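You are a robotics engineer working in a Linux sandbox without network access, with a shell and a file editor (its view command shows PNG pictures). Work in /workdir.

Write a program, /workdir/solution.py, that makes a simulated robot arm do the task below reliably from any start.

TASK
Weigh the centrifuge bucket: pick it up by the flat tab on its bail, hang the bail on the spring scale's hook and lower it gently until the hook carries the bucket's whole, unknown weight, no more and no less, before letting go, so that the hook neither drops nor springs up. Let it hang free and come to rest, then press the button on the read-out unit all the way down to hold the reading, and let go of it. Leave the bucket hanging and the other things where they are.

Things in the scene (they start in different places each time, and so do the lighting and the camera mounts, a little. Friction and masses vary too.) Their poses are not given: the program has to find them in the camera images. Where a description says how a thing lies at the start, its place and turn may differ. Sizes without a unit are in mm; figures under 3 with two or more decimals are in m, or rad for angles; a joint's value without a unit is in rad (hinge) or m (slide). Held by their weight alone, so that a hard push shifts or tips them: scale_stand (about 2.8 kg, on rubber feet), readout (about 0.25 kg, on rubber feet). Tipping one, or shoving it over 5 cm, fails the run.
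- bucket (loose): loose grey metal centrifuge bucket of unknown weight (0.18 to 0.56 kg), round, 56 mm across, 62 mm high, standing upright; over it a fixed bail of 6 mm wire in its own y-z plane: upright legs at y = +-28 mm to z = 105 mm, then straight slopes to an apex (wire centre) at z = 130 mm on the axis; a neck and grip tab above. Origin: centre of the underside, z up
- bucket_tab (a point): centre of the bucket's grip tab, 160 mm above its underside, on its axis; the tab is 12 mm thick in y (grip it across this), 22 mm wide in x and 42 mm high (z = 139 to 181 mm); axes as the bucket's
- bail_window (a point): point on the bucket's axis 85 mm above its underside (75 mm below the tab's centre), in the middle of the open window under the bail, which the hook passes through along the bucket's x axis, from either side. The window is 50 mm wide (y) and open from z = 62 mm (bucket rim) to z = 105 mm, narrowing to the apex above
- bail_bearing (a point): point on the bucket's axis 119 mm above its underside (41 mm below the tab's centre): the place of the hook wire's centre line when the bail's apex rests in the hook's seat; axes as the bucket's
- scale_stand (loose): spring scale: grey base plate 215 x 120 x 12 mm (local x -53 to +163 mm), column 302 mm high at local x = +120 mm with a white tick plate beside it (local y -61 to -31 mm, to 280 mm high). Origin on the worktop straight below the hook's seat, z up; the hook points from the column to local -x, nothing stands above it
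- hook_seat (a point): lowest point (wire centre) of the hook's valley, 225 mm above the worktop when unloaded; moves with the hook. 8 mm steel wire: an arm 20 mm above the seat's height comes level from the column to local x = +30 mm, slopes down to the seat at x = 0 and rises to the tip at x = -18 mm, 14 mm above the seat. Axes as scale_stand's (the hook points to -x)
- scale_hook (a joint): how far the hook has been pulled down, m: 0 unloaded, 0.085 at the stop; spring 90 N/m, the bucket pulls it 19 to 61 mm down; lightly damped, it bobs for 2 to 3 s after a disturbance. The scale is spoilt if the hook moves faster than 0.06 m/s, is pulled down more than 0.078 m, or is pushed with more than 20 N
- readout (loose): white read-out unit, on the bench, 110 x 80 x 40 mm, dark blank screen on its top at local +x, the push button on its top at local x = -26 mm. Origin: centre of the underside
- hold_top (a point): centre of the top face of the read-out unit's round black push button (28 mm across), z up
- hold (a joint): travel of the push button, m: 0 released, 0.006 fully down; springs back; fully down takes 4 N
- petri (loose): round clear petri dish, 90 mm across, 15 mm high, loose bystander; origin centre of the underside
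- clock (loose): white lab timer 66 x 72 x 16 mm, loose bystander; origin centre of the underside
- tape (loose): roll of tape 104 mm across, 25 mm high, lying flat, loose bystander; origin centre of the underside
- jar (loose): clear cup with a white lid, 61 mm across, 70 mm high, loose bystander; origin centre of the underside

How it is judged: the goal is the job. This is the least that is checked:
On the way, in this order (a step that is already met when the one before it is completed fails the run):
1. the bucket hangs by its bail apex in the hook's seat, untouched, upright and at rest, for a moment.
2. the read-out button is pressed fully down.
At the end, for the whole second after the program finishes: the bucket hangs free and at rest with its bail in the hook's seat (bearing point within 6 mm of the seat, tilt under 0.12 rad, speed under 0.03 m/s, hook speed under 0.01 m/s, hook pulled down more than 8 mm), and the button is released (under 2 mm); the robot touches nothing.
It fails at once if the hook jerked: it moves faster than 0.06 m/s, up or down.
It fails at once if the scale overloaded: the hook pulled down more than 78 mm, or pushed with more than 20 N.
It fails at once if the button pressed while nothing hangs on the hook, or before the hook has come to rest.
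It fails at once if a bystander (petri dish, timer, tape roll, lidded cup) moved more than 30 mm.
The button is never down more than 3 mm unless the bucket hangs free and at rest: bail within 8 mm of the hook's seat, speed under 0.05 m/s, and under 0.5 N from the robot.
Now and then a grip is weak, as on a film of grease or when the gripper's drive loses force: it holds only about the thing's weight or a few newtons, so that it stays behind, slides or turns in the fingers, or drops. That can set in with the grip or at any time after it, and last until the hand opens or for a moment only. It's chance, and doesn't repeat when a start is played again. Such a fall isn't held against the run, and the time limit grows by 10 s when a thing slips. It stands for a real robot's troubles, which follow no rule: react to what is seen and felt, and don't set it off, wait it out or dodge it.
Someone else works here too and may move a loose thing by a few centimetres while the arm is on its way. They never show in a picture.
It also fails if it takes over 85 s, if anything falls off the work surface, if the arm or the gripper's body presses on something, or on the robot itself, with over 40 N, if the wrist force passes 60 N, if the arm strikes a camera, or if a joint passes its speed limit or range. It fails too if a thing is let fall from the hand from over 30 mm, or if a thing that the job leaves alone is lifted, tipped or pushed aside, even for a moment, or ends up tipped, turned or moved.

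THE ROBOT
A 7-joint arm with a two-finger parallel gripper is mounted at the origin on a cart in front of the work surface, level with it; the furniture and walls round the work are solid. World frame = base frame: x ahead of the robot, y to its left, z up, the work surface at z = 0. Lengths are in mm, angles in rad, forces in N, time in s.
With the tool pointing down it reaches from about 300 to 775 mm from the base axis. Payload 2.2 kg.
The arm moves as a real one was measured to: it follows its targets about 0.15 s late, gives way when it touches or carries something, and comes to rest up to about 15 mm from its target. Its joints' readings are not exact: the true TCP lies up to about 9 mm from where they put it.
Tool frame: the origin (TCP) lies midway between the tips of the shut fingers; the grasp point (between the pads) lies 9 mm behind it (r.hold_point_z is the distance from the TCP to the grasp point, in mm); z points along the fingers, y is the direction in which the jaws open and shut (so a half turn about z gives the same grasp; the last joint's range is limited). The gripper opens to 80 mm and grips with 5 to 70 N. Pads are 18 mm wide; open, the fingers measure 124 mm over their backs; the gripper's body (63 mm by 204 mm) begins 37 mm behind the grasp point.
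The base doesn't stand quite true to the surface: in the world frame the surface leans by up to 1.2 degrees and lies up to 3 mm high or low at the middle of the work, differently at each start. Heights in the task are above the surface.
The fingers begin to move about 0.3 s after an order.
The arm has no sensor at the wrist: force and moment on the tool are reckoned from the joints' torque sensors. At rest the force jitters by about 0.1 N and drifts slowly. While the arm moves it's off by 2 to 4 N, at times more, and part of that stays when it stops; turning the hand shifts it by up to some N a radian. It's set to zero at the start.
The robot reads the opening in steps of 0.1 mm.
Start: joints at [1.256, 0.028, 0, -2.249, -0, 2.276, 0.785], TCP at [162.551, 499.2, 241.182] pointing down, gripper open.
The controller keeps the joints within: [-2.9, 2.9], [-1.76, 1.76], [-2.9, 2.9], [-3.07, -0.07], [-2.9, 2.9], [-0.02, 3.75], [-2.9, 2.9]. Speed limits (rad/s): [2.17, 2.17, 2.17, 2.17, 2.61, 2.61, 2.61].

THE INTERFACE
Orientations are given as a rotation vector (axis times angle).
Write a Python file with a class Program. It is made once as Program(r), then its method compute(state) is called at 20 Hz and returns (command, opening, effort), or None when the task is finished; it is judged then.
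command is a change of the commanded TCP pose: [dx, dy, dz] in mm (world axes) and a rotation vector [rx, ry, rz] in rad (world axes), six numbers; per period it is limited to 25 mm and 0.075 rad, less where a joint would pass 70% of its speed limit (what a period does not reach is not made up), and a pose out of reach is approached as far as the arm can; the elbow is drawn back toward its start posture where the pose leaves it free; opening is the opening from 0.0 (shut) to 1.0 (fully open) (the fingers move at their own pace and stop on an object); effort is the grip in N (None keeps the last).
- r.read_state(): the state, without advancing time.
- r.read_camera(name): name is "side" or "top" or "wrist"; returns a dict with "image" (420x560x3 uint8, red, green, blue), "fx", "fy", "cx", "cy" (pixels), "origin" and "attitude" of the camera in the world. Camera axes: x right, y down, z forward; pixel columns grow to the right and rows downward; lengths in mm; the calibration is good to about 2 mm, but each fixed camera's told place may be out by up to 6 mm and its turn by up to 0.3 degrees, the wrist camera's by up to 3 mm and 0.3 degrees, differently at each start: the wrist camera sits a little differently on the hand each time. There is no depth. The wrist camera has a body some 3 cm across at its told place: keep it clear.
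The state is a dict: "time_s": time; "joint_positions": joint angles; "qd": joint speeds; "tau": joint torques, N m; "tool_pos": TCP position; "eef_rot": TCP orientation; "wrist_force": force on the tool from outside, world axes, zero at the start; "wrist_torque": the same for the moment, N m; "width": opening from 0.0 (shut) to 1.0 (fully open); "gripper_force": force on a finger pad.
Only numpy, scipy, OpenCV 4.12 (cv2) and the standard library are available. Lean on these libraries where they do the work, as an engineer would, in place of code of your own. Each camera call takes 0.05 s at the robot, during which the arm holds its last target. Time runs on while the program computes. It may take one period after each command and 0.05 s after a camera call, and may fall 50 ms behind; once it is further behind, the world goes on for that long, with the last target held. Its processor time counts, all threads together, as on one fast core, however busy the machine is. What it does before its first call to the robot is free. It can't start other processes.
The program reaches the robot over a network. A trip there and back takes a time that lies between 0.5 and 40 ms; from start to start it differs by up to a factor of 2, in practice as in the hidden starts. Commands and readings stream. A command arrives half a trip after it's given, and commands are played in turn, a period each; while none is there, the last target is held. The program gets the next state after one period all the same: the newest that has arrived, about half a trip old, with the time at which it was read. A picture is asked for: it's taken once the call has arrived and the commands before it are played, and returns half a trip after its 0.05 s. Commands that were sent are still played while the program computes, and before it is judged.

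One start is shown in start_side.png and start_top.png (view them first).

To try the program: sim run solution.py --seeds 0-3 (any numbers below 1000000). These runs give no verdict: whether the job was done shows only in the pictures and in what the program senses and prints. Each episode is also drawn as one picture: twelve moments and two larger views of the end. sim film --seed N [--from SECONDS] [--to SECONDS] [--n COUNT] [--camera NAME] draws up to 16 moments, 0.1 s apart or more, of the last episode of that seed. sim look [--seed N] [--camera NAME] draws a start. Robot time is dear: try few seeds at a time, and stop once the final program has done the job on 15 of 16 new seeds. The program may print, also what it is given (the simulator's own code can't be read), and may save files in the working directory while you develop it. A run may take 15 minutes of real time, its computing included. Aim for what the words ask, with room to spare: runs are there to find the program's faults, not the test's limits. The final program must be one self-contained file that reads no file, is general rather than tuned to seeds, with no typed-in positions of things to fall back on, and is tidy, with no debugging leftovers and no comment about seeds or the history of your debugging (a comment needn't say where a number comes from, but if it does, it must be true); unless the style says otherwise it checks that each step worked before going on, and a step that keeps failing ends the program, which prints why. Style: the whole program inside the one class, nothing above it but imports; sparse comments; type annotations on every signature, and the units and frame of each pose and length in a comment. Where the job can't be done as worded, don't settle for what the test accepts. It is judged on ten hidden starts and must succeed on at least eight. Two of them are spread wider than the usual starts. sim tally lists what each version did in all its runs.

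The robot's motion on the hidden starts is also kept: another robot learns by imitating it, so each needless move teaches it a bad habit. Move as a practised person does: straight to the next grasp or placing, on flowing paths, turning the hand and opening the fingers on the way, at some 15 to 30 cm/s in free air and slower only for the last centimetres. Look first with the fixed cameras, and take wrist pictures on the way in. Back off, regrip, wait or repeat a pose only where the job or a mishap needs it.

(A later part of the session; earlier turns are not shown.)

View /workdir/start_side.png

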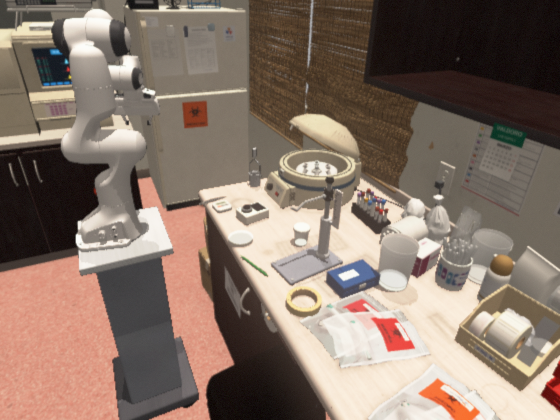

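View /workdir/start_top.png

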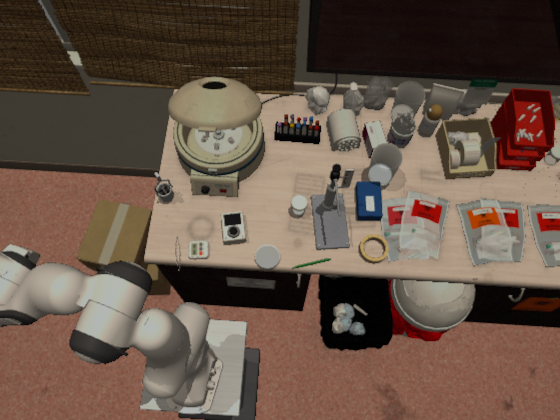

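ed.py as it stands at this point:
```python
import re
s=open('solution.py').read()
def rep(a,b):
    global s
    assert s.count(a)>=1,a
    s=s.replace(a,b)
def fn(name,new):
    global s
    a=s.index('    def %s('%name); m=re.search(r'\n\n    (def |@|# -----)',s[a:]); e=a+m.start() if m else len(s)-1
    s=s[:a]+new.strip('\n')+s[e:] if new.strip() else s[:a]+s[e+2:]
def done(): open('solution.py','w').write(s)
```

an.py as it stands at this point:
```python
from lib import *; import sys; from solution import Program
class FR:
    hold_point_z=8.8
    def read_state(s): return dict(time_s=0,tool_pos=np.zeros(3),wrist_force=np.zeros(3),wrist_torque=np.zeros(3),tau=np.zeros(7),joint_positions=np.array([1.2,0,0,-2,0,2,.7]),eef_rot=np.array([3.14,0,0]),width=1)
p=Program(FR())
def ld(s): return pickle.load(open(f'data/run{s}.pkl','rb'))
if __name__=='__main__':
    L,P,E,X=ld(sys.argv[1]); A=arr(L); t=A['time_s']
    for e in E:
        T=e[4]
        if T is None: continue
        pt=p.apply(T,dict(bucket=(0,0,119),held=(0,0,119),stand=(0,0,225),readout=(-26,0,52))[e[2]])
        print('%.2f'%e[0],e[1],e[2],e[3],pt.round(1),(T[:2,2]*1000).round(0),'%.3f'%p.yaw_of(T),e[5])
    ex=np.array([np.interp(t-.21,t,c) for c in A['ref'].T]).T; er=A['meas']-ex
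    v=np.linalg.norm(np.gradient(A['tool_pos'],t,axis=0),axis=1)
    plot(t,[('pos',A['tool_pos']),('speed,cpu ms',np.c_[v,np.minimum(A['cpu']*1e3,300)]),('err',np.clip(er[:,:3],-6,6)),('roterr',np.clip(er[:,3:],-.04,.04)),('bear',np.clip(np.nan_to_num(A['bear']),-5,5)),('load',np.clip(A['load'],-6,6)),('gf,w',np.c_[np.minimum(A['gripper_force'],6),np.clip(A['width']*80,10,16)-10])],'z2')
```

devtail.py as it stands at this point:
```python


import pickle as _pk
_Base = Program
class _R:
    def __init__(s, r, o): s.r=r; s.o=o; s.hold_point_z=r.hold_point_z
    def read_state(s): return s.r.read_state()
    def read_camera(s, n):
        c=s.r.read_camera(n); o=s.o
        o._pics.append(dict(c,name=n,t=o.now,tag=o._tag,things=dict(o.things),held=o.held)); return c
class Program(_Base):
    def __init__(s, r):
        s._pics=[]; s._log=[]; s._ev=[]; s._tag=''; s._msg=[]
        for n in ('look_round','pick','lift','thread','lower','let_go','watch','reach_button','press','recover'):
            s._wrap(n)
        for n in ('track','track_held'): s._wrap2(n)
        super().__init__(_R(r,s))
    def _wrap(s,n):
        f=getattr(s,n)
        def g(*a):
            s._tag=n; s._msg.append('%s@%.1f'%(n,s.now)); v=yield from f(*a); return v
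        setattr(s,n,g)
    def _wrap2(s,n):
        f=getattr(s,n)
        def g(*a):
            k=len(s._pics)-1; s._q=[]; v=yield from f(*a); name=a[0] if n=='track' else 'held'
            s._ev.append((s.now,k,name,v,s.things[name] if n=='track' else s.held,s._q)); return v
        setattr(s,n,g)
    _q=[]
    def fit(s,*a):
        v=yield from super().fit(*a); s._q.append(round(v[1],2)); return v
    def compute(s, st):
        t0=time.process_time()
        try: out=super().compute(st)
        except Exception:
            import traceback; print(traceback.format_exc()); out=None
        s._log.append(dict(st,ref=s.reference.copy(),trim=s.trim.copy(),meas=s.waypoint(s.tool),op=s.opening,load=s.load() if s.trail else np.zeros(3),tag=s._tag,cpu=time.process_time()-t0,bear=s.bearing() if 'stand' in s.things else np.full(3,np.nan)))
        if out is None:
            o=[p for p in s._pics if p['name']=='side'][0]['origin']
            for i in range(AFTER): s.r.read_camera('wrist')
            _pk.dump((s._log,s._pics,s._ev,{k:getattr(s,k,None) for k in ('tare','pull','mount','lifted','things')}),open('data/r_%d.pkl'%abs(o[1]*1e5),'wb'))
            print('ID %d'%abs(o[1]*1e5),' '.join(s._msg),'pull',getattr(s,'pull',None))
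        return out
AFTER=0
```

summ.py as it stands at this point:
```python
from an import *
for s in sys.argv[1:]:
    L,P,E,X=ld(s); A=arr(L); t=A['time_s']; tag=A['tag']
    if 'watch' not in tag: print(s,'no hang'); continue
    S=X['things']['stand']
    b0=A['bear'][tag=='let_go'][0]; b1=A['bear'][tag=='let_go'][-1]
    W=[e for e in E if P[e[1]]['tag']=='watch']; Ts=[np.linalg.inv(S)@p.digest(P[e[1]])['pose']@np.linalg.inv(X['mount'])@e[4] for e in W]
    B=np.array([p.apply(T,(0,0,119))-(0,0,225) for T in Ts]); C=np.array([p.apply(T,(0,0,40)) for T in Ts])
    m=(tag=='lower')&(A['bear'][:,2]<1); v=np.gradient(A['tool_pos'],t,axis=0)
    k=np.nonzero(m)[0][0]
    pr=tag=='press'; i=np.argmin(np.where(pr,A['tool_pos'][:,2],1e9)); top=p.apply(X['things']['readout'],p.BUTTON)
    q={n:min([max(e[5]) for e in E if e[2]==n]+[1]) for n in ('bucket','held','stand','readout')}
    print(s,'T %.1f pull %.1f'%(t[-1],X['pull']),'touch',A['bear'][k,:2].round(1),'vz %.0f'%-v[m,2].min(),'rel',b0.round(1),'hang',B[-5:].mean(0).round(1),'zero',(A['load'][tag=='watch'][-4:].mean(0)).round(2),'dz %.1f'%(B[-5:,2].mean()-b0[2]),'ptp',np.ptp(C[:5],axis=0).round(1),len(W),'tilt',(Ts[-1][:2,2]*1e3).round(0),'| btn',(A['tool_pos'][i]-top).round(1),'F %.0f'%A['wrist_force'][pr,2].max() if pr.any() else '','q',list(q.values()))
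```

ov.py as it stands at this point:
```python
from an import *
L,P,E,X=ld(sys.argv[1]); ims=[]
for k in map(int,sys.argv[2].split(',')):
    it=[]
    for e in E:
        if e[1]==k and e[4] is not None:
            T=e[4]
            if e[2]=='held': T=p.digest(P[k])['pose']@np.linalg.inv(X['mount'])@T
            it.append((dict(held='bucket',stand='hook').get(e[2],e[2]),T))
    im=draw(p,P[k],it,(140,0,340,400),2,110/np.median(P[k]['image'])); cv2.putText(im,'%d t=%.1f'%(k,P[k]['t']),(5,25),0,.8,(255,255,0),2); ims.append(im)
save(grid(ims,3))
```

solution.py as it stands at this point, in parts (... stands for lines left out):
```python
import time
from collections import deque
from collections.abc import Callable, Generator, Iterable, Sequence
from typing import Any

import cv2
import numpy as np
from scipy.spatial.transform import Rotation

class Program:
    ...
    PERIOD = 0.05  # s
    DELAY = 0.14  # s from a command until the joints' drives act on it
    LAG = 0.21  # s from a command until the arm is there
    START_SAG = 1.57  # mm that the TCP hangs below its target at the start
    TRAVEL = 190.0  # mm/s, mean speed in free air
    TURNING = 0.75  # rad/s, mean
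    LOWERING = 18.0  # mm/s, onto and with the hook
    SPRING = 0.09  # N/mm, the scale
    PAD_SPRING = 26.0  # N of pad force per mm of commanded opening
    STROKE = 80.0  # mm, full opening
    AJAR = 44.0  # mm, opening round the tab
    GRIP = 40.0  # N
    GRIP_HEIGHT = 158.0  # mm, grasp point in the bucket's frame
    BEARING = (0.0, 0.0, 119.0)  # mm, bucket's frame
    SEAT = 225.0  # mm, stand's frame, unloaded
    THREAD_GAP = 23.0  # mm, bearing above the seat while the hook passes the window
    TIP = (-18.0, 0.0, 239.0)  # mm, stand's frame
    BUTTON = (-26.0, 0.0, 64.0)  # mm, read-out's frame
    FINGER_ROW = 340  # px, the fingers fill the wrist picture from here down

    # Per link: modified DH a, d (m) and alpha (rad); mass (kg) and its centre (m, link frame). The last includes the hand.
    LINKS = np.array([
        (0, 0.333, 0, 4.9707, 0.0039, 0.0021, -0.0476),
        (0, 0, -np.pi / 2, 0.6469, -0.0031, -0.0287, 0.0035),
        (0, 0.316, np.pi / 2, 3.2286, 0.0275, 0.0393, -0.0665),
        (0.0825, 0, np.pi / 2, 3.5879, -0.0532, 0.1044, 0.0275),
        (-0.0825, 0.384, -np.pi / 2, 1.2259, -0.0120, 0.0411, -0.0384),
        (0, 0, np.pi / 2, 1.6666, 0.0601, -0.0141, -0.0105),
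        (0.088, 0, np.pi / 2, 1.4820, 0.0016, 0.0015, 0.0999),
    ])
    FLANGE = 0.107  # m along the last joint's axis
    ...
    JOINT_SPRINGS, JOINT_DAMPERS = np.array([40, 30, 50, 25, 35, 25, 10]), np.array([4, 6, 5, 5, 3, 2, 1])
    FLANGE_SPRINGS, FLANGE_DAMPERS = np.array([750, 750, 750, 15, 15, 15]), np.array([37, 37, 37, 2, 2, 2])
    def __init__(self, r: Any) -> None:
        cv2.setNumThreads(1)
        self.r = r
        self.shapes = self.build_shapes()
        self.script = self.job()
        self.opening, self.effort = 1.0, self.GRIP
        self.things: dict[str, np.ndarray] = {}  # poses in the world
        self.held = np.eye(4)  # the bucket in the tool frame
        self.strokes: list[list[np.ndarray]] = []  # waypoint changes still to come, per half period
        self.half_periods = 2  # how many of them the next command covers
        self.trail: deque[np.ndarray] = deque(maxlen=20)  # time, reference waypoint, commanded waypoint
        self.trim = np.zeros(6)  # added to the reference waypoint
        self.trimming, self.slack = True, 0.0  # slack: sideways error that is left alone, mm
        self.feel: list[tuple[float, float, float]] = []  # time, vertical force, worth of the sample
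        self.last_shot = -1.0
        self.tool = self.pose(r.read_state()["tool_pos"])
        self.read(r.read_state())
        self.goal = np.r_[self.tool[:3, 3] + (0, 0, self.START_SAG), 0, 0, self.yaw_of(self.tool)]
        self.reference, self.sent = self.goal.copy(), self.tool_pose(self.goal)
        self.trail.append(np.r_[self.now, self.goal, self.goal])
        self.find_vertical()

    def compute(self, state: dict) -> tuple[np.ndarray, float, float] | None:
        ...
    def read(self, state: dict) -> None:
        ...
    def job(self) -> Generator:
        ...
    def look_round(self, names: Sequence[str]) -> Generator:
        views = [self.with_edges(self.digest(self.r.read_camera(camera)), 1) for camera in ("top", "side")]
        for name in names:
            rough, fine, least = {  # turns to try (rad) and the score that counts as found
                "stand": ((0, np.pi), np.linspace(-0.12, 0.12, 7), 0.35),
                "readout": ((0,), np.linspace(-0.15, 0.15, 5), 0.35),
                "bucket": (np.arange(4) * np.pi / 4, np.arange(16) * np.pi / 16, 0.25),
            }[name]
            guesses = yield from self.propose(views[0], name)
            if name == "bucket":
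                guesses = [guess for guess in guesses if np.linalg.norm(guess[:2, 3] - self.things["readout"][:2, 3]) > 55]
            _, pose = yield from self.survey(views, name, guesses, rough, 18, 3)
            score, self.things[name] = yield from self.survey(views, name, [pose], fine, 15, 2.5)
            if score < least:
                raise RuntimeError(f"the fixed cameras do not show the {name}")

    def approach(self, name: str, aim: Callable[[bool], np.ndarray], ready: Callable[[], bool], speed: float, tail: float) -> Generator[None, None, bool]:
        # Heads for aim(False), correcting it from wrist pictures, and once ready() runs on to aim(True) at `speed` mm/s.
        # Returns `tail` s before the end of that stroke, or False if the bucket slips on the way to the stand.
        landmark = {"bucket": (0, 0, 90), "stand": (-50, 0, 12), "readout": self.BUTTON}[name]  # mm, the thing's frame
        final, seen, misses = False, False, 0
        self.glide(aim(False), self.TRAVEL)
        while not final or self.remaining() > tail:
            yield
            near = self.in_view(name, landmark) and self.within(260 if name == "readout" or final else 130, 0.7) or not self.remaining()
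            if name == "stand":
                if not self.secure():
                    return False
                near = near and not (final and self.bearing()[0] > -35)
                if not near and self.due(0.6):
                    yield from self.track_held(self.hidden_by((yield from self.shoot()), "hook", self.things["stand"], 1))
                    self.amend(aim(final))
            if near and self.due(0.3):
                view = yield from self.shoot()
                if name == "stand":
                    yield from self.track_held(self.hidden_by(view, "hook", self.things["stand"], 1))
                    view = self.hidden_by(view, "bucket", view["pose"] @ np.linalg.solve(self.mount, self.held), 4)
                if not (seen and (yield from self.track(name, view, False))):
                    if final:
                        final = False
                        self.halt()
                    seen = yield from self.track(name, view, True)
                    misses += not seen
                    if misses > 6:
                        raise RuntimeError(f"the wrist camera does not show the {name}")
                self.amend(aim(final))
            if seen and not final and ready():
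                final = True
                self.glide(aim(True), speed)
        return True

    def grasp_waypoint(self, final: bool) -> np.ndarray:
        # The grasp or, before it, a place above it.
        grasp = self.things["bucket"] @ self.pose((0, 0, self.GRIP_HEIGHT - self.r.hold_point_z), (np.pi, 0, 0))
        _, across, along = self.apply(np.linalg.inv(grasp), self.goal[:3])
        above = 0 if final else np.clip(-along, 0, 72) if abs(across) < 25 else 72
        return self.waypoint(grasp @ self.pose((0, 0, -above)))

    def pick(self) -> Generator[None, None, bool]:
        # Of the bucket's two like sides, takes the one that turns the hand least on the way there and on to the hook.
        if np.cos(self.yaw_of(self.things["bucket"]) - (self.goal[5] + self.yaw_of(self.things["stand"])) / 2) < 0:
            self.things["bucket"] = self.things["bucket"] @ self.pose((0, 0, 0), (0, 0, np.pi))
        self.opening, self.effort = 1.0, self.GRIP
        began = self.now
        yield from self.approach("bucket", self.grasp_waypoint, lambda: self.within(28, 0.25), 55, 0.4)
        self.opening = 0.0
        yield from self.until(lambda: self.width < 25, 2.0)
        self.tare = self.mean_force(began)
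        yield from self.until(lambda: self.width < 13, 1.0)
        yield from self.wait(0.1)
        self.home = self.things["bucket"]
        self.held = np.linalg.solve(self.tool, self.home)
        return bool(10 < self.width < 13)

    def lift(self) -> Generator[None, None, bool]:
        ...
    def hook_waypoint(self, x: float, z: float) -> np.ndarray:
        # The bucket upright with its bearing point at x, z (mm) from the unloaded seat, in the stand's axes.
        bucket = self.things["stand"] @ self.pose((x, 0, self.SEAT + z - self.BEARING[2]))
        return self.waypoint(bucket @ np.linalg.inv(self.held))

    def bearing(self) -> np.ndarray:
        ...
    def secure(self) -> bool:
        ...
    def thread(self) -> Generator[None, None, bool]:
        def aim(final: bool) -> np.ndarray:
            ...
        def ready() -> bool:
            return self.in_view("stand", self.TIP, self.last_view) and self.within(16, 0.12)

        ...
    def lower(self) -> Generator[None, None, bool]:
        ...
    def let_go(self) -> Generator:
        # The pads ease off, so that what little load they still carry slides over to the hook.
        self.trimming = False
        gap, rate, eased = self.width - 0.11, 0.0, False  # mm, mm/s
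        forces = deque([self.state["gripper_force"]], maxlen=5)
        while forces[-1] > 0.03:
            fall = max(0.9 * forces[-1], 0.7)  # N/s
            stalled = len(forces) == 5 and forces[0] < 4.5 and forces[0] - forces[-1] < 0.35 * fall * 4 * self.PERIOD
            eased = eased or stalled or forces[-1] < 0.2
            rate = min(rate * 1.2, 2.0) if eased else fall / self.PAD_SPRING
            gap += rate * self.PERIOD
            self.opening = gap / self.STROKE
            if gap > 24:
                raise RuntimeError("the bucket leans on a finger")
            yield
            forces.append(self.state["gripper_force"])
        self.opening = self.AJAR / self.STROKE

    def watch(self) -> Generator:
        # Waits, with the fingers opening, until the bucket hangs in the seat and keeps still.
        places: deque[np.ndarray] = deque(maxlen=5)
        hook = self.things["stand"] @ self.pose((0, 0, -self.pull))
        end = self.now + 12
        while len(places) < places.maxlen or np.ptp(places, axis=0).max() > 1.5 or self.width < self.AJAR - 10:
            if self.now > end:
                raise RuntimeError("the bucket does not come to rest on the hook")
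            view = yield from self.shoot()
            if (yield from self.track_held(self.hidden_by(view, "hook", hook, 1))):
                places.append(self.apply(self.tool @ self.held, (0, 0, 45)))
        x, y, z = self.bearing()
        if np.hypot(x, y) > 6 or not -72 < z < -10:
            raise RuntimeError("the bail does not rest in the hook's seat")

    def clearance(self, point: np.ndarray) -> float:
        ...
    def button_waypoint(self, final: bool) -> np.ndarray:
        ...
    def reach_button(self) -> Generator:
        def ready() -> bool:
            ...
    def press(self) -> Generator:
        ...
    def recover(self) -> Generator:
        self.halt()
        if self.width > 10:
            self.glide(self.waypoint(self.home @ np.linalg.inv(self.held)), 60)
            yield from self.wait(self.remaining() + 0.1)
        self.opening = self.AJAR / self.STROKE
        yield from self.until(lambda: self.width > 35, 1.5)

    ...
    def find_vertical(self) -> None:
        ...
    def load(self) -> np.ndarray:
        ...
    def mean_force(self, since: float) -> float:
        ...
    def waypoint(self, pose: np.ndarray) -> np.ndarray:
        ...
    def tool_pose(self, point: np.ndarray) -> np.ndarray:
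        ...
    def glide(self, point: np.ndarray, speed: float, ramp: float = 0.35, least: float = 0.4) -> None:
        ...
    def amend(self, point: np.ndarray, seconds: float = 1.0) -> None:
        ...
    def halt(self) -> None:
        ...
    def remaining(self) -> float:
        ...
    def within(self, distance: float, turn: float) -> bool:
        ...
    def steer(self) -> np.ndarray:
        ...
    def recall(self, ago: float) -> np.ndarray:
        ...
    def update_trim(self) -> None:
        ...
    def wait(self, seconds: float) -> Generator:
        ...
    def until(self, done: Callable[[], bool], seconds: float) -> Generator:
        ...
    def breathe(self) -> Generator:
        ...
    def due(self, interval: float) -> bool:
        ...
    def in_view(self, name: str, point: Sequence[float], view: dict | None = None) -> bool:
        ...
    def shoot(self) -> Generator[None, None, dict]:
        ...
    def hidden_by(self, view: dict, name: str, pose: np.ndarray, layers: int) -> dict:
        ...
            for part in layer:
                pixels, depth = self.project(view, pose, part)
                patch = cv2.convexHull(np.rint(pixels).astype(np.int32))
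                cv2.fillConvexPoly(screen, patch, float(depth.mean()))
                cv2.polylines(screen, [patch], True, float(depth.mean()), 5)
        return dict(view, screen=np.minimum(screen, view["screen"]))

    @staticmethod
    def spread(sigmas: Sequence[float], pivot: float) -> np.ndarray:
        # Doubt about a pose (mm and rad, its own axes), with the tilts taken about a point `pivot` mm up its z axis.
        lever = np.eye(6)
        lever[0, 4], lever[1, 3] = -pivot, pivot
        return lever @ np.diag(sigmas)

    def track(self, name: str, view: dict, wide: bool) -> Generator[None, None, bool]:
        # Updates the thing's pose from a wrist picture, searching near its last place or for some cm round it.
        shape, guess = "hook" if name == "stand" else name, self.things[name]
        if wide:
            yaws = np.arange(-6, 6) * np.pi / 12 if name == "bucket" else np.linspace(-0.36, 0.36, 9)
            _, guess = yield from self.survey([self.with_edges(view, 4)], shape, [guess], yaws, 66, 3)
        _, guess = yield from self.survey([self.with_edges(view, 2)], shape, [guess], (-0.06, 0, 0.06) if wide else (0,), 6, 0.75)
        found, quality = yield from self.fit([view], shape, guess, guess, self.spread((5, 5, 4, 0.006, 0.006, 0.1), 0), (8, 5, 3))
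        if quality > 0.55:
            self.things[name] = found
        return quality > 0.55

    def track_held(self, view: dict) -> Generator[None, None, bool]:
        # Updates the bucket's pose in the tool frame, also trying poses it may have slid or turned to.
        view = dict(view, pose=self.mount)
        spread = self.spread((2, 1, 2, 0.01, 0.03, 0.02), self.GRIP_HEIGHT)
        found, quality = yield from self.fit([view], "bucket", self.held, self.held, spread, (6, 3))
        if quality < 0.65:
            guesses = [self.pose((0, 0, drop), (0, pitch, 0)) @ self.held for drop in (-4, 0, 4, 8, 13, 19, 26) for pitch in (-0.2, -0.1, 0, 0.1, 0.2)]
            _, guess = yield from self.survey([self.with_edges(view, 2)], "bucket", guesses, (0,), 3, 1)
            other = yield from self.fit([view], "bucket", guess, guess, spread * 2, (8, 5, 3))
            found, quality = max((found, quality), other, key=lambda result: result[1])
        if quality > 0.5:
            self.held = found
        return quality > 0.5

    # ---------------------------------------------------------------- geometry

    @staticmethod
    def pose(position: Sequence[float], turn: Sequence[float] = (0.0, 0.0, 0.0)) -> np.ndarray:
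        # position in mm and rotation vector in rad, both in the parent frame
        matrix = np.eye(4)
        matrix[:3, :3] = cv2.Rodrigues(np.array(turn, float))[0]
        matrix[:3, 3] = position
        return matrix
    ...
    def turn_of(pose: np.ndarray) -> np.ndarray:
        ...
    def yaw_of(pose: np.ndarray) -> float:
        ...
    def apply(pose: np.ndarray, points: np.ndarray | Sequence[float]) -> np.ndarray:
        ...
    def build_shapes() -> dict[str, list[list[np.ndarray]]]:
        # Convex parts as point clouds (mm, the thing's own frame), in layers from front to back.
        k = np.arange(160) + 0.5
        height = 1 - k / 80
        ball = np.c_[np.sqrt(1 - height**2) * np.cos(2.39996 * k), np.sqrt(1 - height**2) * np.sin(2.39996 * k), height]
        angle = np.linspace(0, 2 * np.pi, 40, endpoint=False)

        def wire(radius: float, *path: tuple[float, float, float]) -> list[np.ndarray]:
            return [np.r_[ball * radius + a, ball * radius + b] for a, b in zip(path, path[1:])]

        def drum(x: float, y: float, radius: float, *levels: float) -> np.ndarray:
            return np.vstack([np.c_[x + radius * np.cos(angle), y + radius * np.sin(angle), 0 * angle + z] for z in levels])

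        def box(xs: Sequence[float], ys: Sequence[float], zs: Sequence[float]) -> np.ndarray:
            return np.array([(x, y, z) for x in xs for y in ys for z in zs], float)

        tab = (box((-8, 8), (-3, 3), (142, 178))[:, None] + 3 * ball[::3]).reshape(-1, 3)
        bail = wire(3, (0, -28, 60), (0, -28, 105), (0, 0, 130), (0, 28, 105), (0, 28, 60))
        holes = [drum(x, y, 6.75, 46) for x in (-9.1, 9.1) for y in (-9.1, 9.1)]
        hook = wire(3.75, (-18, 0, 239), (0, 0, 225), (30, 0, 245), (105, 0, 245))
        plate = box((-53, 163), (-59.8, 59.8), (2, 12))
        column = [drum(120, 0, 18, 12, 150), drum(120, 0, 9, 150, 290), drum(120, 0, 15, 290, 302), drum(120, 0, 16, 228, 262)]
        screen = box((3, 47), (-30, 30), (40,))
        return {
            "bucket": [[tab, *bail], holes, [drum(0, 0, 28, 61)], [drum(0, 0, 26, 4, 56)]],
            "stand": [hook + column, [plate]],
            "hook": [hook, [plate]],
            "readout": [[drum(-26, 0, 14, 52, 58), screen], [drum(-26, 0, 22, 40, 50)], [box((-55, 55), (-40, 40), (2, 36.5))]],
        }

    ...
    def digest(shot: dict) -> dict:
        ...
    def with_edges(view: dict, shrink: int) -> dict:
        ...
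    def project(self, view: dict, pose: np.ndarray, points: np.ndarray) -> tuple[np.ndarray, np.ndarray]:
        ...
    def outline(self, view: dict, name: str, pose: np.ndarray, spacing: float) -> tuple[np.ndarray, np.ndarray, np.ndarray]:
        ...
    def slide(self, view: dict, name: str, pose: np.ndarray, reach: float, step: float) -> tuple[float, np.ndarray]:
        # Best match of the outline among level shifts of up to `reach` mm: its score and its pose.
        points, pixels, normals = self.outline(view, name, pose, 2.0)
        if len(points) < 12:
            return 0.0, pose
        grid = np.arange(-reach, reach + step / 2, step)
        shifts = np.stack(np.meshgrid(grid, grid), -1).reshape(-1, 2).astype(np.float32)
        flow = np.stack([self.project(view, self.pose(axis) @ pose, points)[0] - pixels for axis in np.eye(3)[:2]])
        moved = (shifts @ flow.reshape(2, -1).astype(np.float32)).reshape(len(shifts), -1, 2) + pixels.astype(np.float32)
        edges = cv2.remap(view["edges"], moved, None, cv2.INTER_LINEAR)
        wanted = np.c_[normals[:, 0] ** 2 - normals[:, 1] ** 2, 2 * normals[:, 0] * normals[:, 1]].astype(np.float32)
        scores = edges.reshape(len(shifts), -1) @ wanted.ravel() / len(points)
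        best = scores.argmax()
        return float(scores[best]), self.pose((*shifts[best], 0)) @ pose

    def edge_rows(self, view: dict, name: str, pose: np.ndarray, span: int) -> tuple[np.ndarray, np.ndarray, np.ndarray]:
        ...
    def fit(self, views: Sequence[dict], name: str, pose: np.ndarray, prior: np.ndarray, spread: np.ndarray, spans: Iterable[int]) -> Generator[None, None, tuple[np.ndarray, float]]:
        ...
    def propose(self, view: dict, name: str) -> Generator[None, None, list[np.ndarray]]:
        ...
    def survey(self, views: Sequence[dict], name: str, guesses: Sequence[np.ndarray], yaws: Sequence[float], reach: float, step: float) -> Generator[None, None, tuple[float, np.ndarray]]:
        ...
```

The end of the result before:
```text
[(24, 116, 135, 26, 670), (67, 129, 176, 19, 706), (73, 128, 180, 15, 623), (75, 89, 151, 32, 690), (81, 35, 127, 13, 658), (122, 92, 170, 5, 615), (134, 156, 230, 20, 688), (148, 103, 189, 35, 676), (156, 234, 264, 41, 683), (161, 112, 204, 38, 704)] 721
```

```bash
cd /workdir; python3 - <<'E'
from ed import *
rep('''    FINGER_ROW = 340''','''    # Points (mm, the thing's frame) that the wrist camera must have in view to locate a thing.
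    LANDMARKS = {"bucket": ((0, 0, 0), (0, 0, 105)), "stand": ((-50, 0, 12),), "readout": (BUTTON,)}
    FINGER_ROW = 340''')
rep('''        landmark = {"bucket": (0, 0, 90), "stand": (-50, 0, 12), "readout": self.BUTTON}[name]  # mm, the thing's frame
''','')
rep("self.in_view(name, landmark)","self.in_view(self.things[name], self.LANDMARKS[name])")
rep('self.in_view("stand", self.TIP, self.last_view)','self.in_view(self.things["stand"], [self.TIP], self.last_view)')
fn('in_view','''
    def in_view(self, pose: np.ndarray, points: Sequence, view: dict | None = None) -> bool:
        # points: mm in the frame `pose`; without a view, as the wrist camera stands now
        pixels, _ = self.project(view or dict(self.last_view, pose=self.tool @ self.mount), pose, np.array(points))
        return bool(np.all((pixels > (30, 15)) & (pixels < (530, self.FINGER_ROW - 10))))
''')
fn('track','''
    def track(self, name: str, view: dict, wide: bool) -> Generator[None, None, bool]:
        # Updates the thing's pose from a wrist picture, searching near its last place or for some cm round it.
        shape, guess = {"stand": "hook and plate"}.get(name, name), self.things[name]
        if wide:
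            yaws = np.arange(-6, 6) * np.pi / 12 if name == "bucket" else np.linspace(-0.36, 0.36, 9)
            _, guess = yield from self.survey([self.with_edges(view, 4)], shape, [guess], yaws, 66, 3)
        small = self.with_edges(view, 2)
        _, guess = yield from self.survey([small], shape, [guess], (-0.06, 0, 0.06) if wide else (0,), 6, 0.75)
        parts = [shape]
        if name == "stand" and self.in_view(guess, [self.TIP], view):
            # Hook and plate are matched one by one; what they differ by is the stand's tilt.
            parts = ["hook", "plate"]
            hook, guess = (self.slide(small, part, guess, 9, 0.6)[1] for part in parts)
            x, y, _ = np.linalg.solve(guess, hook)[:3, 3] / self.SEAT
            guess = guess @ self.pose((0, 0, 0), (-y, x, 0))
        found = yield from self.fit(view, shape, guess, self.spread((5, 5, 4, 0.008, 0.008, 0.1), 0), (8, 5, 3))
        if min(self.match(view, part, found) for part in parts) < 0.55 or not self.in_view(found, self.LANDMARKS[name], view):
            return False
        self.things[name] = found
        return True
''')
fn('track_held','''
    def track_held(self, view: dict) -> Generator[None, None, bool]:
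        # Updates the bucket's pose in the tool frame, also trying poses it may have slid or turned to.
        view = dict(view, pose=self.mount)
        spread = self.spread((2, 1, 2, 0.01, 0.03, 0.02), self.GRIP_HEIGHT)
        found = yield from self.fit(view, "bucket", self.held, spread, (6, 3))
        quality = self.match(view, "bucket", found)
        if quality < 0.7:
            guesses = [self.pose((0, 0, drop), (0, pitch, 0)) @ self.held for drop in range(-12, 25, 4) for pitch in np.linspace(-0.2, 0.2, 5)]
            _, guess = yield from self.survey([self.with_edges(view, 2)], "bucket", guesses, (0,), 4, 1)
            other = yield from self.fit(view, "bucket", guess, 2 * spread, (8, 5, 3))
            quality, found = max((quality, found), (self.match(view, "bucket", other), other), key=lambda result: result[0])
        if quality > 0.55:
            self.held = found
        return quality > 0.55
''')
fn('fit','''
    def fit(self, view: dict, name: str, guess: np.ndarray, spread: np.ndarray, spans: Sequence[int]) -> Generator[None, None, np.ndarray]:
        # Robust least squares of the outline on the picture's edges, sought within each of `spans` (px) in turn.
        pose, stiffness = guess, np.linalg.inv(spread @ spread.T)
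        for span in spans:
            jacobian, gaps, strength = self.edge_rows(view, name, pose, span)
            away = np.linalg.solve(pose, guess)
            restoring, twist = stiffness @ np.r_[away[:3, 3], self.turn_of(away)], np.zeros(6)
            for width in np.geomspace(span, max(span / 5, 0.6), 6):
                weighted = jacobian.T * (strength / (1 + ((gaps - jacobian @ twist) / width) ** 2) ** 2)
                twist = np.linalg.solve(weighted @ jacobian + stiffness, weighted @ gaps + restoring)
            pose = pose @ self.pose(twist[:3], twist[3:])
            yield from self.breathe()
        return pose

    def match(self, view: dict, name: str, pose: np.ndarray) -> float:
        # Share of the outline that lies on edges of the picture.
        _, gaps, strength = self.edge_rows(view, name, pose, 3)
        return float(np.sum((abs(gaps) < 1.3) & (strength > 0.3)) / max(len(gaps), 15))
''')
rep('''            "hook": [hook, [plate]],
''','''            "hook and plate": [hook, [plate]],
            "hook": [hook],
            "plate": [[plate]],
''')
rep("Generator, Iterable, Sequence","Generator, Sequence")
fn('hidden_by','''
    def hidden_by(self, view: dict, name: str, pose: np.ndarray) -> dict:
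        # The view with that thing marked as standing in front of whatever lies deeper.
        screen = view["screen"].copy()
        for part in (part for layer in self.shapes[name][::-1] for part in layer):
            pixels, depth = self.project(view, pose, part)
            patch = cv2.convexHull(np.rint(pixels).astype(np.int32))
            cv2.fillConvexPoly(screen, patch, float(depth.mean()))
            cv2.polylines(screen, [patch], True, float(depth.mean()), 5)
        return dict(view, screen=np.minimum(screen, view["screen"]))
''')
rep('self.things["stand"], 1))','self.things["stand"]))'); rep("hook, 1))","hook))"); rep("self.held), 4)","self.held))")
rep('''            score, self.things[name] = yield from self.survey(views, name, [pose], fine, 15, 2.5)
''','''            score, pose = yield from self.survey(views, name, [pose], fine, 15, 2.5)
            self.things[name] = self.standing(pose, self.vertical)
''')
rep('''    @staticmethod
    def build_shapes''','''    def standing(self, pose: np.ndarray, up: np.ndarray) -> np.ndarray:
        # The same place and yaw, with the z axis along `up` (near the world's z).
        return self.pose(pose[:3, 3], (-up[1], up[0], 0)) @ self.pose((0, 0, 0), (0, 0, self.yaw_of(pose)))

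    @staticmethod
    def build_shapes''')
rep('''        self.home = self.things["bucket"]
''','''        self.home = self.things["bucket"]
        for name in ("stand", "readout"):
            self.things[name] = self.standing(self.things[name], self.home[:3, 2])
''')
rep('''        # Of the bucket's two like sides, takes the one that turns the hand least on the way there and on to the hook.
        if np.cos(self.yaw_of(self.things["bucket"]) - (self.goal[5] + self.yaw_of(self.things["stand"])) / 2) < 0:
            self.things["bucket"] = self.things["bucket"] @ self.pose((0, 0, 0), (0, 0, np.pi))
''','''        self.turn_bucket(0.0)
''')
rep('''    def grasp_waypoint(self, final: bool) -> np.ndarray:
        # The grasp or, before it, a place above it.
''','''    def turn_bucket(self, margin: float) -> None:
        # Of the bucket's two like sides, takes the one that turns the hand least between its start and the hook.
        if np.cos(self.yaw_of(self.things["bucket"]) - max((self.start_yaw + self.yaw_of(self.things["stand"])) / 2, 0.55)) < -margin:
            self.things["bucket"] = self.things["bucket"] @ self.pose((0, 0, 0), (0, 0, np.pi))

    def grasp_waypoint(self, final: bool) -> np.ndarray:
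        # The grasp or, before it, a place above it.
        self.turn_bucket(0.3)
''')
rep("        self.goal = np.r_[self.tool[:3, 3] + (0, 0, self.START_SAG), 0, 0, self.yaw_of(self.tool)]","        self.start_yaw = self.yaw_of(self.tool)\n        self.goal = np.r_[self.tool[:3, 3] + (0, 0, self.START_SAG), 0, 0, self.start_yaw]")
rep('''        bucket = self.things["stand"] @ self.pose((x, 0, self.SEAT + z - self.BEARING[2]))
''','''        bucket = self.things["stand"] @ self.pose((x, 0, self.SEAT + self.THREAD_GAP - self.BEARING[2]))
        bucket[:3, 3] += (z - self.THREAD_GAP) * self.vertical
''')
rep("(mm) from the unloaded seat, in the stand's axes.","(mm) from the unloaded seat, along the hook and up.")
rep("< 0.35 * fall","< 0.5 * fall")
rep('''        while forces[-1] > 0.03:''','''        while forces[-1] > 0.03 and gap < self.AJAR:''')
rep("min(rate * 1.2, 2.0)","min(rate * 1.2, max(2.0, gap - 12))")
rep('''            if gap > 24:
                raise RuntimeError("the bucket leans on a finger")
''','')
rep("np.hypot(x, y) > 6","np.hypot(x, y) > 7")
done()
s=open('devtail.py').read()
s=s.replace('''    def fit(s,*a):
        v=yield from super().fit(*a); s._q.append(round(v[1],2)); return v''','''    def match(s,*a):
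        v=super().match(*a); s._q.append(round(v,2)); return v''')
open('devtail.py','w').write(s)
s=open('summ.py').read()
s=s.replace("min([max(e[5]) for e in E if e[2]==n]+[1])","min([(max if n=='held' else min)(e[5]) for e in E if e[2]==n]+[1])")
open('summ.py','w').write(s)
E
sed -i "s/stand='hook')/stand='hook and plate')/" ov.py
cat > replay.py <<'E'
from an import *
class Q(Program):
    def match(s,*a): v=super().match(*a); s.q.append(round(v,2)); return v
for s in sys.argv[1:]:
    L,P,E,X=ld(s)
    class F(FR):
        def read_state(_): return L[0]
    q=Q(F()); q.mount=X['mount']; q.things={n:q.standing(T,q.vertical) for n,T in P[3]['things'].items()}; seen={}; out={}
    for k in sorted({e[1] for e in E if e[2]!='held'}):
        name=[e[2] for e in E if e[1]==k and e[2]!='held'][0]; v=q.digest(P[k]); v['screen'][340:]=0; q.q=[]
        if name!='bucket' and name not in seen: q.things[name]=q.standing(q.things[name],q.things['bucket'][:3,2])
        if name=='stand': v=q.hidden_by(v,'bucket',v['pose']@np.linalg.solve(q.mount,P[k]['held']))
        seen[name]=(seen.get(name) and run(q.track(name,v,False))) or run(q.track(name,v,True))
        out.setdefault(name,[]).append(('' if seen[name] else '!')+'/'.join('%d'%(x*100) for x in q.q))
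    print(s,' | '.join(' '.join(o) for o in out.values()),'| tilt-vert',((q.things['stand'][:2,2]-q.vertical[:2])*1e3).round(0),(p.apply(q.things['stand'],(0,0,225))-p.apply(X['things']['stand'],(0,0,225))).round(1))
E
python3 replay.py $(seq 2 17)
```

```text
2 88 92 96 26/95 | 92 88/92 87/81 94/79 75/76 | 84 92 97 | tilt-vert [-8. 28.] [1.9 0.9 9.8]
3 91 93 95 95 | 93 97 91 61/94 59/92 64/93 67/96 | 87 98 93 96 | tilt-vert [-10.  15.] [-5.4 -0.1  0.1]
4 92 97 98 96 | 95 98 91/97 99/92 94/93 92/96 | 86 93 96 | tilt-vert [-6. 15.] [-0.7  0.1  0.6]
5 !85 92 95 93 | 90 93 86/98 92/97 81/96 84/95 | 93 96 90 | tilt-vert [-5. 12.] [-0.9 -0.3  0.3]
6 !95 95 96 95 | 98 79/91 96 98/98 96/98 93/96 93/98 | 95 89 93 | tilt-vert [-4. 12.] [-0.6 -0.9  0.2]
7 !88 92 95 96 | 96 90 81/89 80/92 63/98 | 92 94 98 98 | tilt-vert [-11.  20.] [-0.9  0.4  0.2]
8 88 93 97 28/93 | 94 97 67/98 56/95 67/96 77/97 | 81 77 82 91 89 | tilt-vert [-15.  20.] [-2.  -0.1  0.2]
9 95 96 94 34/97 | 98 84/96 90/98 83/98 | 83 83 97 95 82 | tilt-vert [-9. 15.] [-0. -0. -0.]
10 92 96 97 97 | 98 99/76 78/94 73/94 | 91 96 97 96 97 92 | tilt-vert [-9. 20.] [-0.  0. -0.]
11 !56 65 92 90 95 | 94 90 73/84 !54/91/54/90 56/92 56/97 | tilt-vert [-12.  30.] [-5.  10.2  0.1]
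12 !94 92 96 95 | 97 80/96 99/85 82/93 84/96 | 92 96 97 97 95 | tilt-vert [-15.  20.] [-4.2  1.7 -0.5]
13 !88 92 96 92 92 | 98 68/98 85/82 90/92 70/97 | 96 90 96 96 92 | tilt-vert [-13.  15.] [-0.1 -0.  -0.1]
14 !95 96 93 95 | 78 83 99/69 77/94 69/94 | 84 87 87 94 82 | tilt-vert [-8. 16.] [-0.  0. -0.]
15 !63 62 83 92 92 | 79 80 56/98 87/92 80/95 | 76 71 77 82 | tilt-vert [-2. 18.] [ 0.7 -0.3  0. ]
16 !97 95 94 93 92 94 93 97 91 92 96 93 | 67 97 69/91 99/92 91/95 | 89 88 87 89 93 86 | tilt-vert [-5. 21.] [-0.1  0.9  0.1]
17 !93 94 98 97 | 96 62/99 95/91 91/96 | 92 95 97 93 83 | tilt-vert [-8. 21.] [-0.  0. -0.]
```

```bash
cd /workdir; cat >> replay.py <<'E'
    for k,T,qq in H[-3:]:
        im=draw(q,P[k],[('hook and plate',T)],(215,0,170,260),3,110/np.median(P[k]['image'])); cv2.putText(im,'%s %d %s'%(s,k,qq),(5,25),0,.7,(255,255,0),2); ims.append(im); print('   ',p.apply(T,(0,0,225)).round(1),T[:3,3].round(1))
save(grid(ims[:12],4))
E
sed -i 's/^for s in sys.argv\[1:\]:/ims=[]\nfor s in sys.argv[1:]:\n    H=[]/; s/^        out.setdefault/        if name=="stand": H.append((k,q.things[name],q.q))\n        out.setdefault/' replay.py; python3 replay.py 2 3 11 8
```

View /workdir/pics/z.png

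```text
2 88 92 96 26/95 | 92 88/92 87/81 94/79 75/76 | 84 92 97 | tilt-vert [-8. 28.] [1.9 0.9 9.8]
    [ 568.8 -318.2  233.9] [ 570.3 -321.     8.9]
    [ 569.4 -317.8  234.7] [ 570.7 -320.7    9.7]
    [ 569.1 -317.5  233.1] [ 571.1 -320.2    8.1]
3 91 93 95 95 | 93 97 91 61/94 59/92 64/93 67/96 | 87 98 93 96 | tilt-vert [-10.  15.] [-5.4 -0.1  0.1]
    [ 548.2 -352.1  226.2] [ 553.2 -354.2    1.3]
    [ 547.4 -352.7  226.2] [ 553.1 -354.     1.3]
    [ 546.8 -351.9  226.5] [ 553.2 -353.8    1.6]
11 !56 65 92 90 95 | 94 90 73/84 !54/91/54/90 56/92 56/97 | tilt-vert [-12.  30.] [-5.  10.2  0.1]
    [ 648.  -264.2  222.8] [ 649.3 -269.9   -2.1]
    [ 646.  -260.2  225.2] [ 649.4 -267.3    0.3]
    [ 645.6 -258.9  225.3] [ 649.5 -267.     0.5]
8 88 93 97 28/93 | 94 97 67/98 56/95 67/96 77/97 | 81 77 82 91 89 | tilt-vert [-15.  20.] [-2.  -0.1  0.2]
    [ 480.  -424.5  228.1] [ 478.4 -429.2    3.1]
    [ 479.4 -424.6  228.6] [ 478.5 -429.     3.6]
    [ 477.5 -424.5  228.5] [ 478.8 -428.8    3.5]
```

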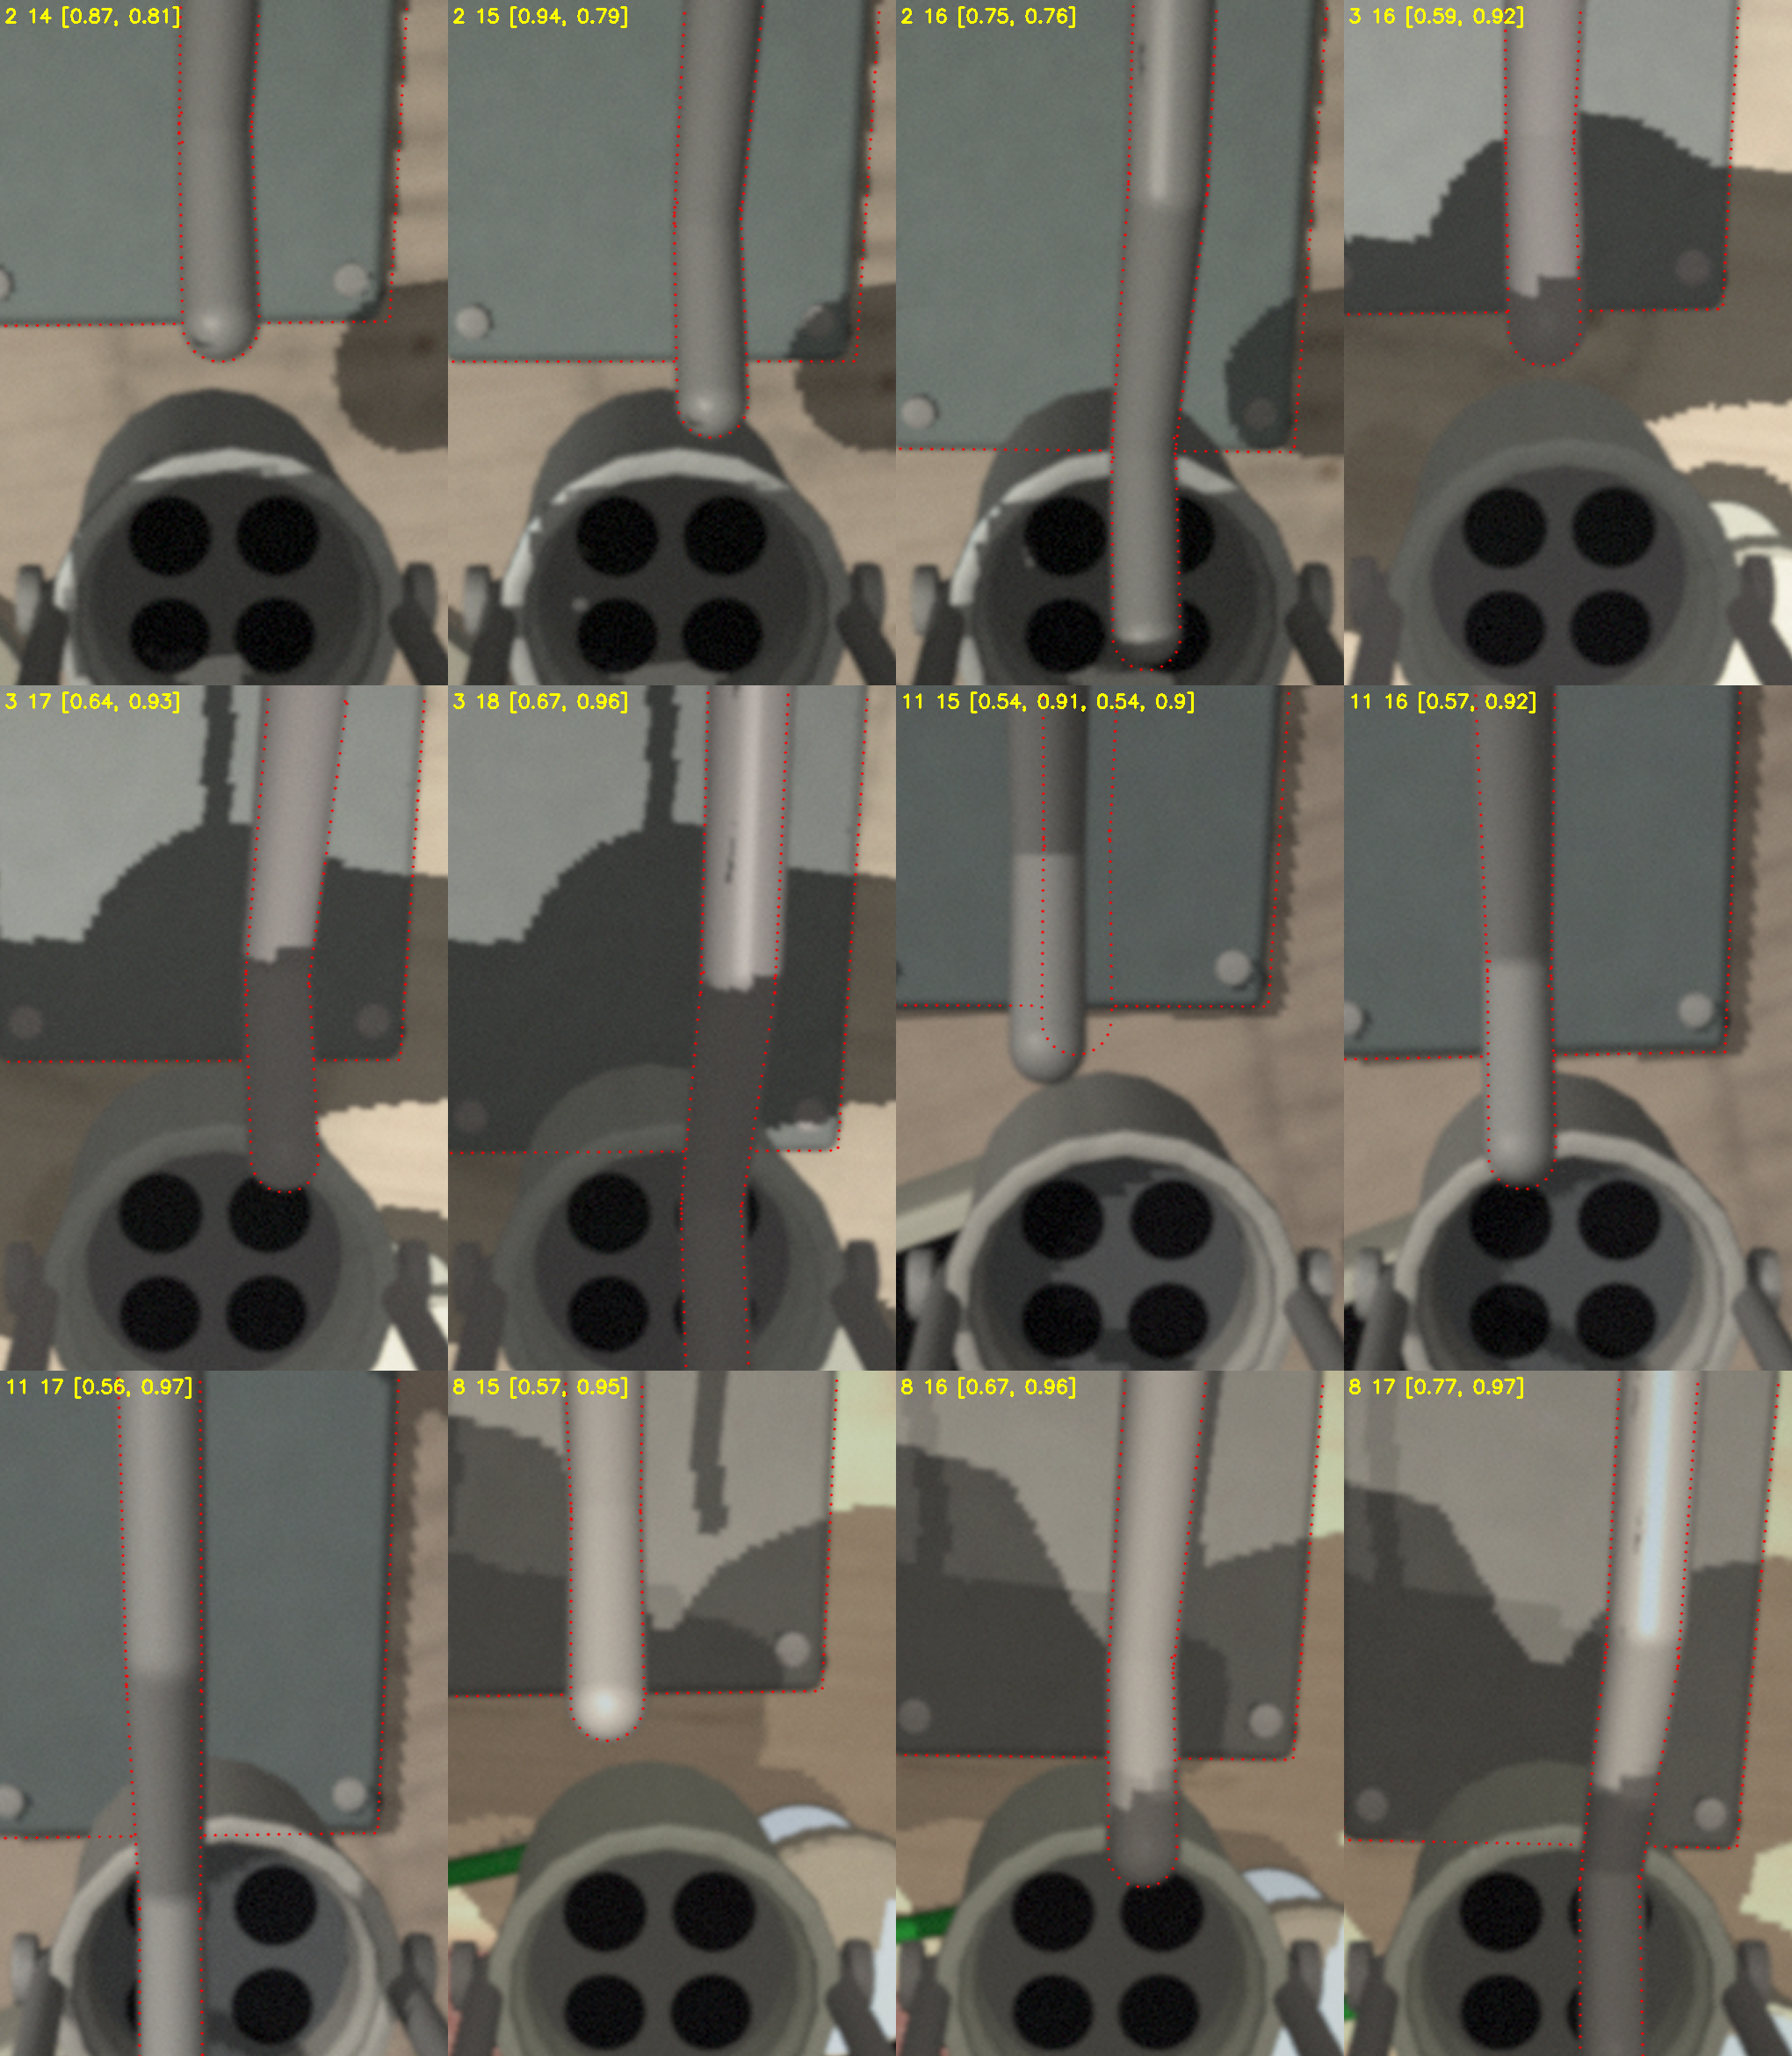

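```bash
cd /workdir; python3 - <<'E'
from ed import *
rep("wire(3.75,","wire(3.9,")
rep("(abs(gaps) < 1.3)","(abs(gaps) < (2.0 if name == \"hook\" else 1.3))")
rep("        best = scores.argmax()\n","        best = (scores - 0.025 * (shifts**2).sum(1) / reach**2).argmax()\n")
rep("self.spread((5, 5, 4, 0.008, 0.008, 0.1), 0), (8, 5, 3))",'self.spread((5, 5, 4 if name == "bucket" else 0.08, 0.008, 0.008, 0.1), 0), (8, 5, 3))')
rep('''        for name in ("stand", "readout"):
            self.things[name] = self.standing(self.things[name], self.home[:3, 2])
''','''        if self.now_first:
            pass
''')
rep('''        if self.now_first:
            pass
''','')
rep('''        self.home = self.things["bucket"]
''','''        self.home = self.things["bucket"]
        if self.bench is None:
            self.bench = self.home
            for name in ("stand", "readout"):
                self.things[name] = self.on_bench(self.things[name])
''')
rep('''        self.held = np.eye(4)''','''        self.bench: np.ndarray | None = None  # a pose on the bench, as the wrist camera saw it
        self.held = np.eye(4)''')
rep('''    @staticmethod
    def build_shapes''','''    def on_bench(self, pose: np.ndarray) -> np.ndarray:
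        x, y, _ = pose[:3, 3]
        z = self.bench[2, 3] - (pose[:2, 3] - self.bench[:2, 3]) @ self.vertical[:2]
        return self.standing(self.pose((x, y, z), (0, 0, self.yaw_of(pose))), self.bench[:3, 2])

    @staticmethod
    def build_shapes''')
rep("self.bearing()[0] > -35","self.bearing()[0] > -55")
done()
E
sed -i 's/q.things\[name\]=q.standing(q.things\[name\],q.things\[.bucket.\]\[:3,2\])/q.bench=q.things["bucket"]; q.things[name]=q.on_bench(q.things[name])/' replay.py;  python3 replay.py $(seq 2 17) | grep -v '^   '
```

```text
2 88 92 96 24/95 | 94 91/90 99/75 100/71 89/75 | 60 63 68 | tilt-vert [-2. 20.] [2.1 0.3 3.7]
3 91 93 95 95 | 97 96 94 100/95 100/90 98/93 96/97 | 74 93 91 95 | tilt-vert [-9. 15.] [-5.2 -0.2  0.4]
4 92 97 98 96 | 96 97 96/97 85/93 90/92 97/96 | 75 92 89 | tilt-vert [-7. 15.] [-1.1 -0.  -0.5]
5 !85 92 95 93 | 98 95 90/98 98/98 89/96 88/96 | 63 65 68 | tilt-vert [-6. 15.] [-0.8  0.4  1. ]
6 !95 95 96 95 | 97 96 94 95/98 98/98 95/96 93/97 | 68 91 85 | tilt-vert [-5. 15.] [-0.8 -0.4 -0.1]
7 !88 92 95 96 | 84 96 95/89 89/90 90/96 | 85 92 92 98 | tilt-vert [-12.  20.] [-1.3  0.2 -1.2]
8 88 93 97 28/93 | 95 95 76/98 98/95 96/96 94/98 | 65 69 69 79 89 | tilt-vert [-4. 21.] [0.4 0.2 0.3]
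9 95 96 94 33/97 | 94 92/95 87/97 89/98 | 73 73 94 85 79 | tilt-vert [-9. 16.] [-0.1  0.2 -0.1]
10 92 96 97 97 | 95 99/77 94/94 89/94 | 74 81 76 85 90 93 | tilt-vert [-9. 20.] [ 0.1 -0.1  0.1]
11 !56 65 92 90 95 | 84 87 93/81 100/91 98/91 91/96 | tilt-vert [-13.  30.] [-5.3 10.2 -0.5]
12 !94 92 96 95 | 95 93/81 96/84 99/92 93/95 | 85 88 97 98 92 | tilt-vert [-17.  23.] [-5.   2.2 -2.2]
13 !88 92 96 92 92 | 98 100/98 88/82 100/92 91/97 | 68 75 78 76 84 | tilt-vert [-11.  17.] [0.5 0.5 1.1]
14 !95 96 93 95 | 88 85 100/82 88/90 93/93 | 82 91 81 94 74 | tilt-vert [-8. 16.] [-0.2  0.  -1.2]
15 !63 62 83 92 93 | 86 73 !52/97/52/97 90/90 87/96 | 60 !47/47 !44 70 | tilt-vert [-5. 19.] [-0.2 -0.  -1. ]
16 !97 95 94 93 92 94 93 97 91 92 96 93 | 61 96 99/94 99/93 83/96 | 72 83 86 87 90 87 | tilt-vert [-4. 20.] [0.  0.8 0.2]
17 !93 94 98 97 | 97 100/97 99/92 98/96 | 56 69 84 82 83 | tilt-vert [-6. 21.] [0.4 0.  0.4]
```

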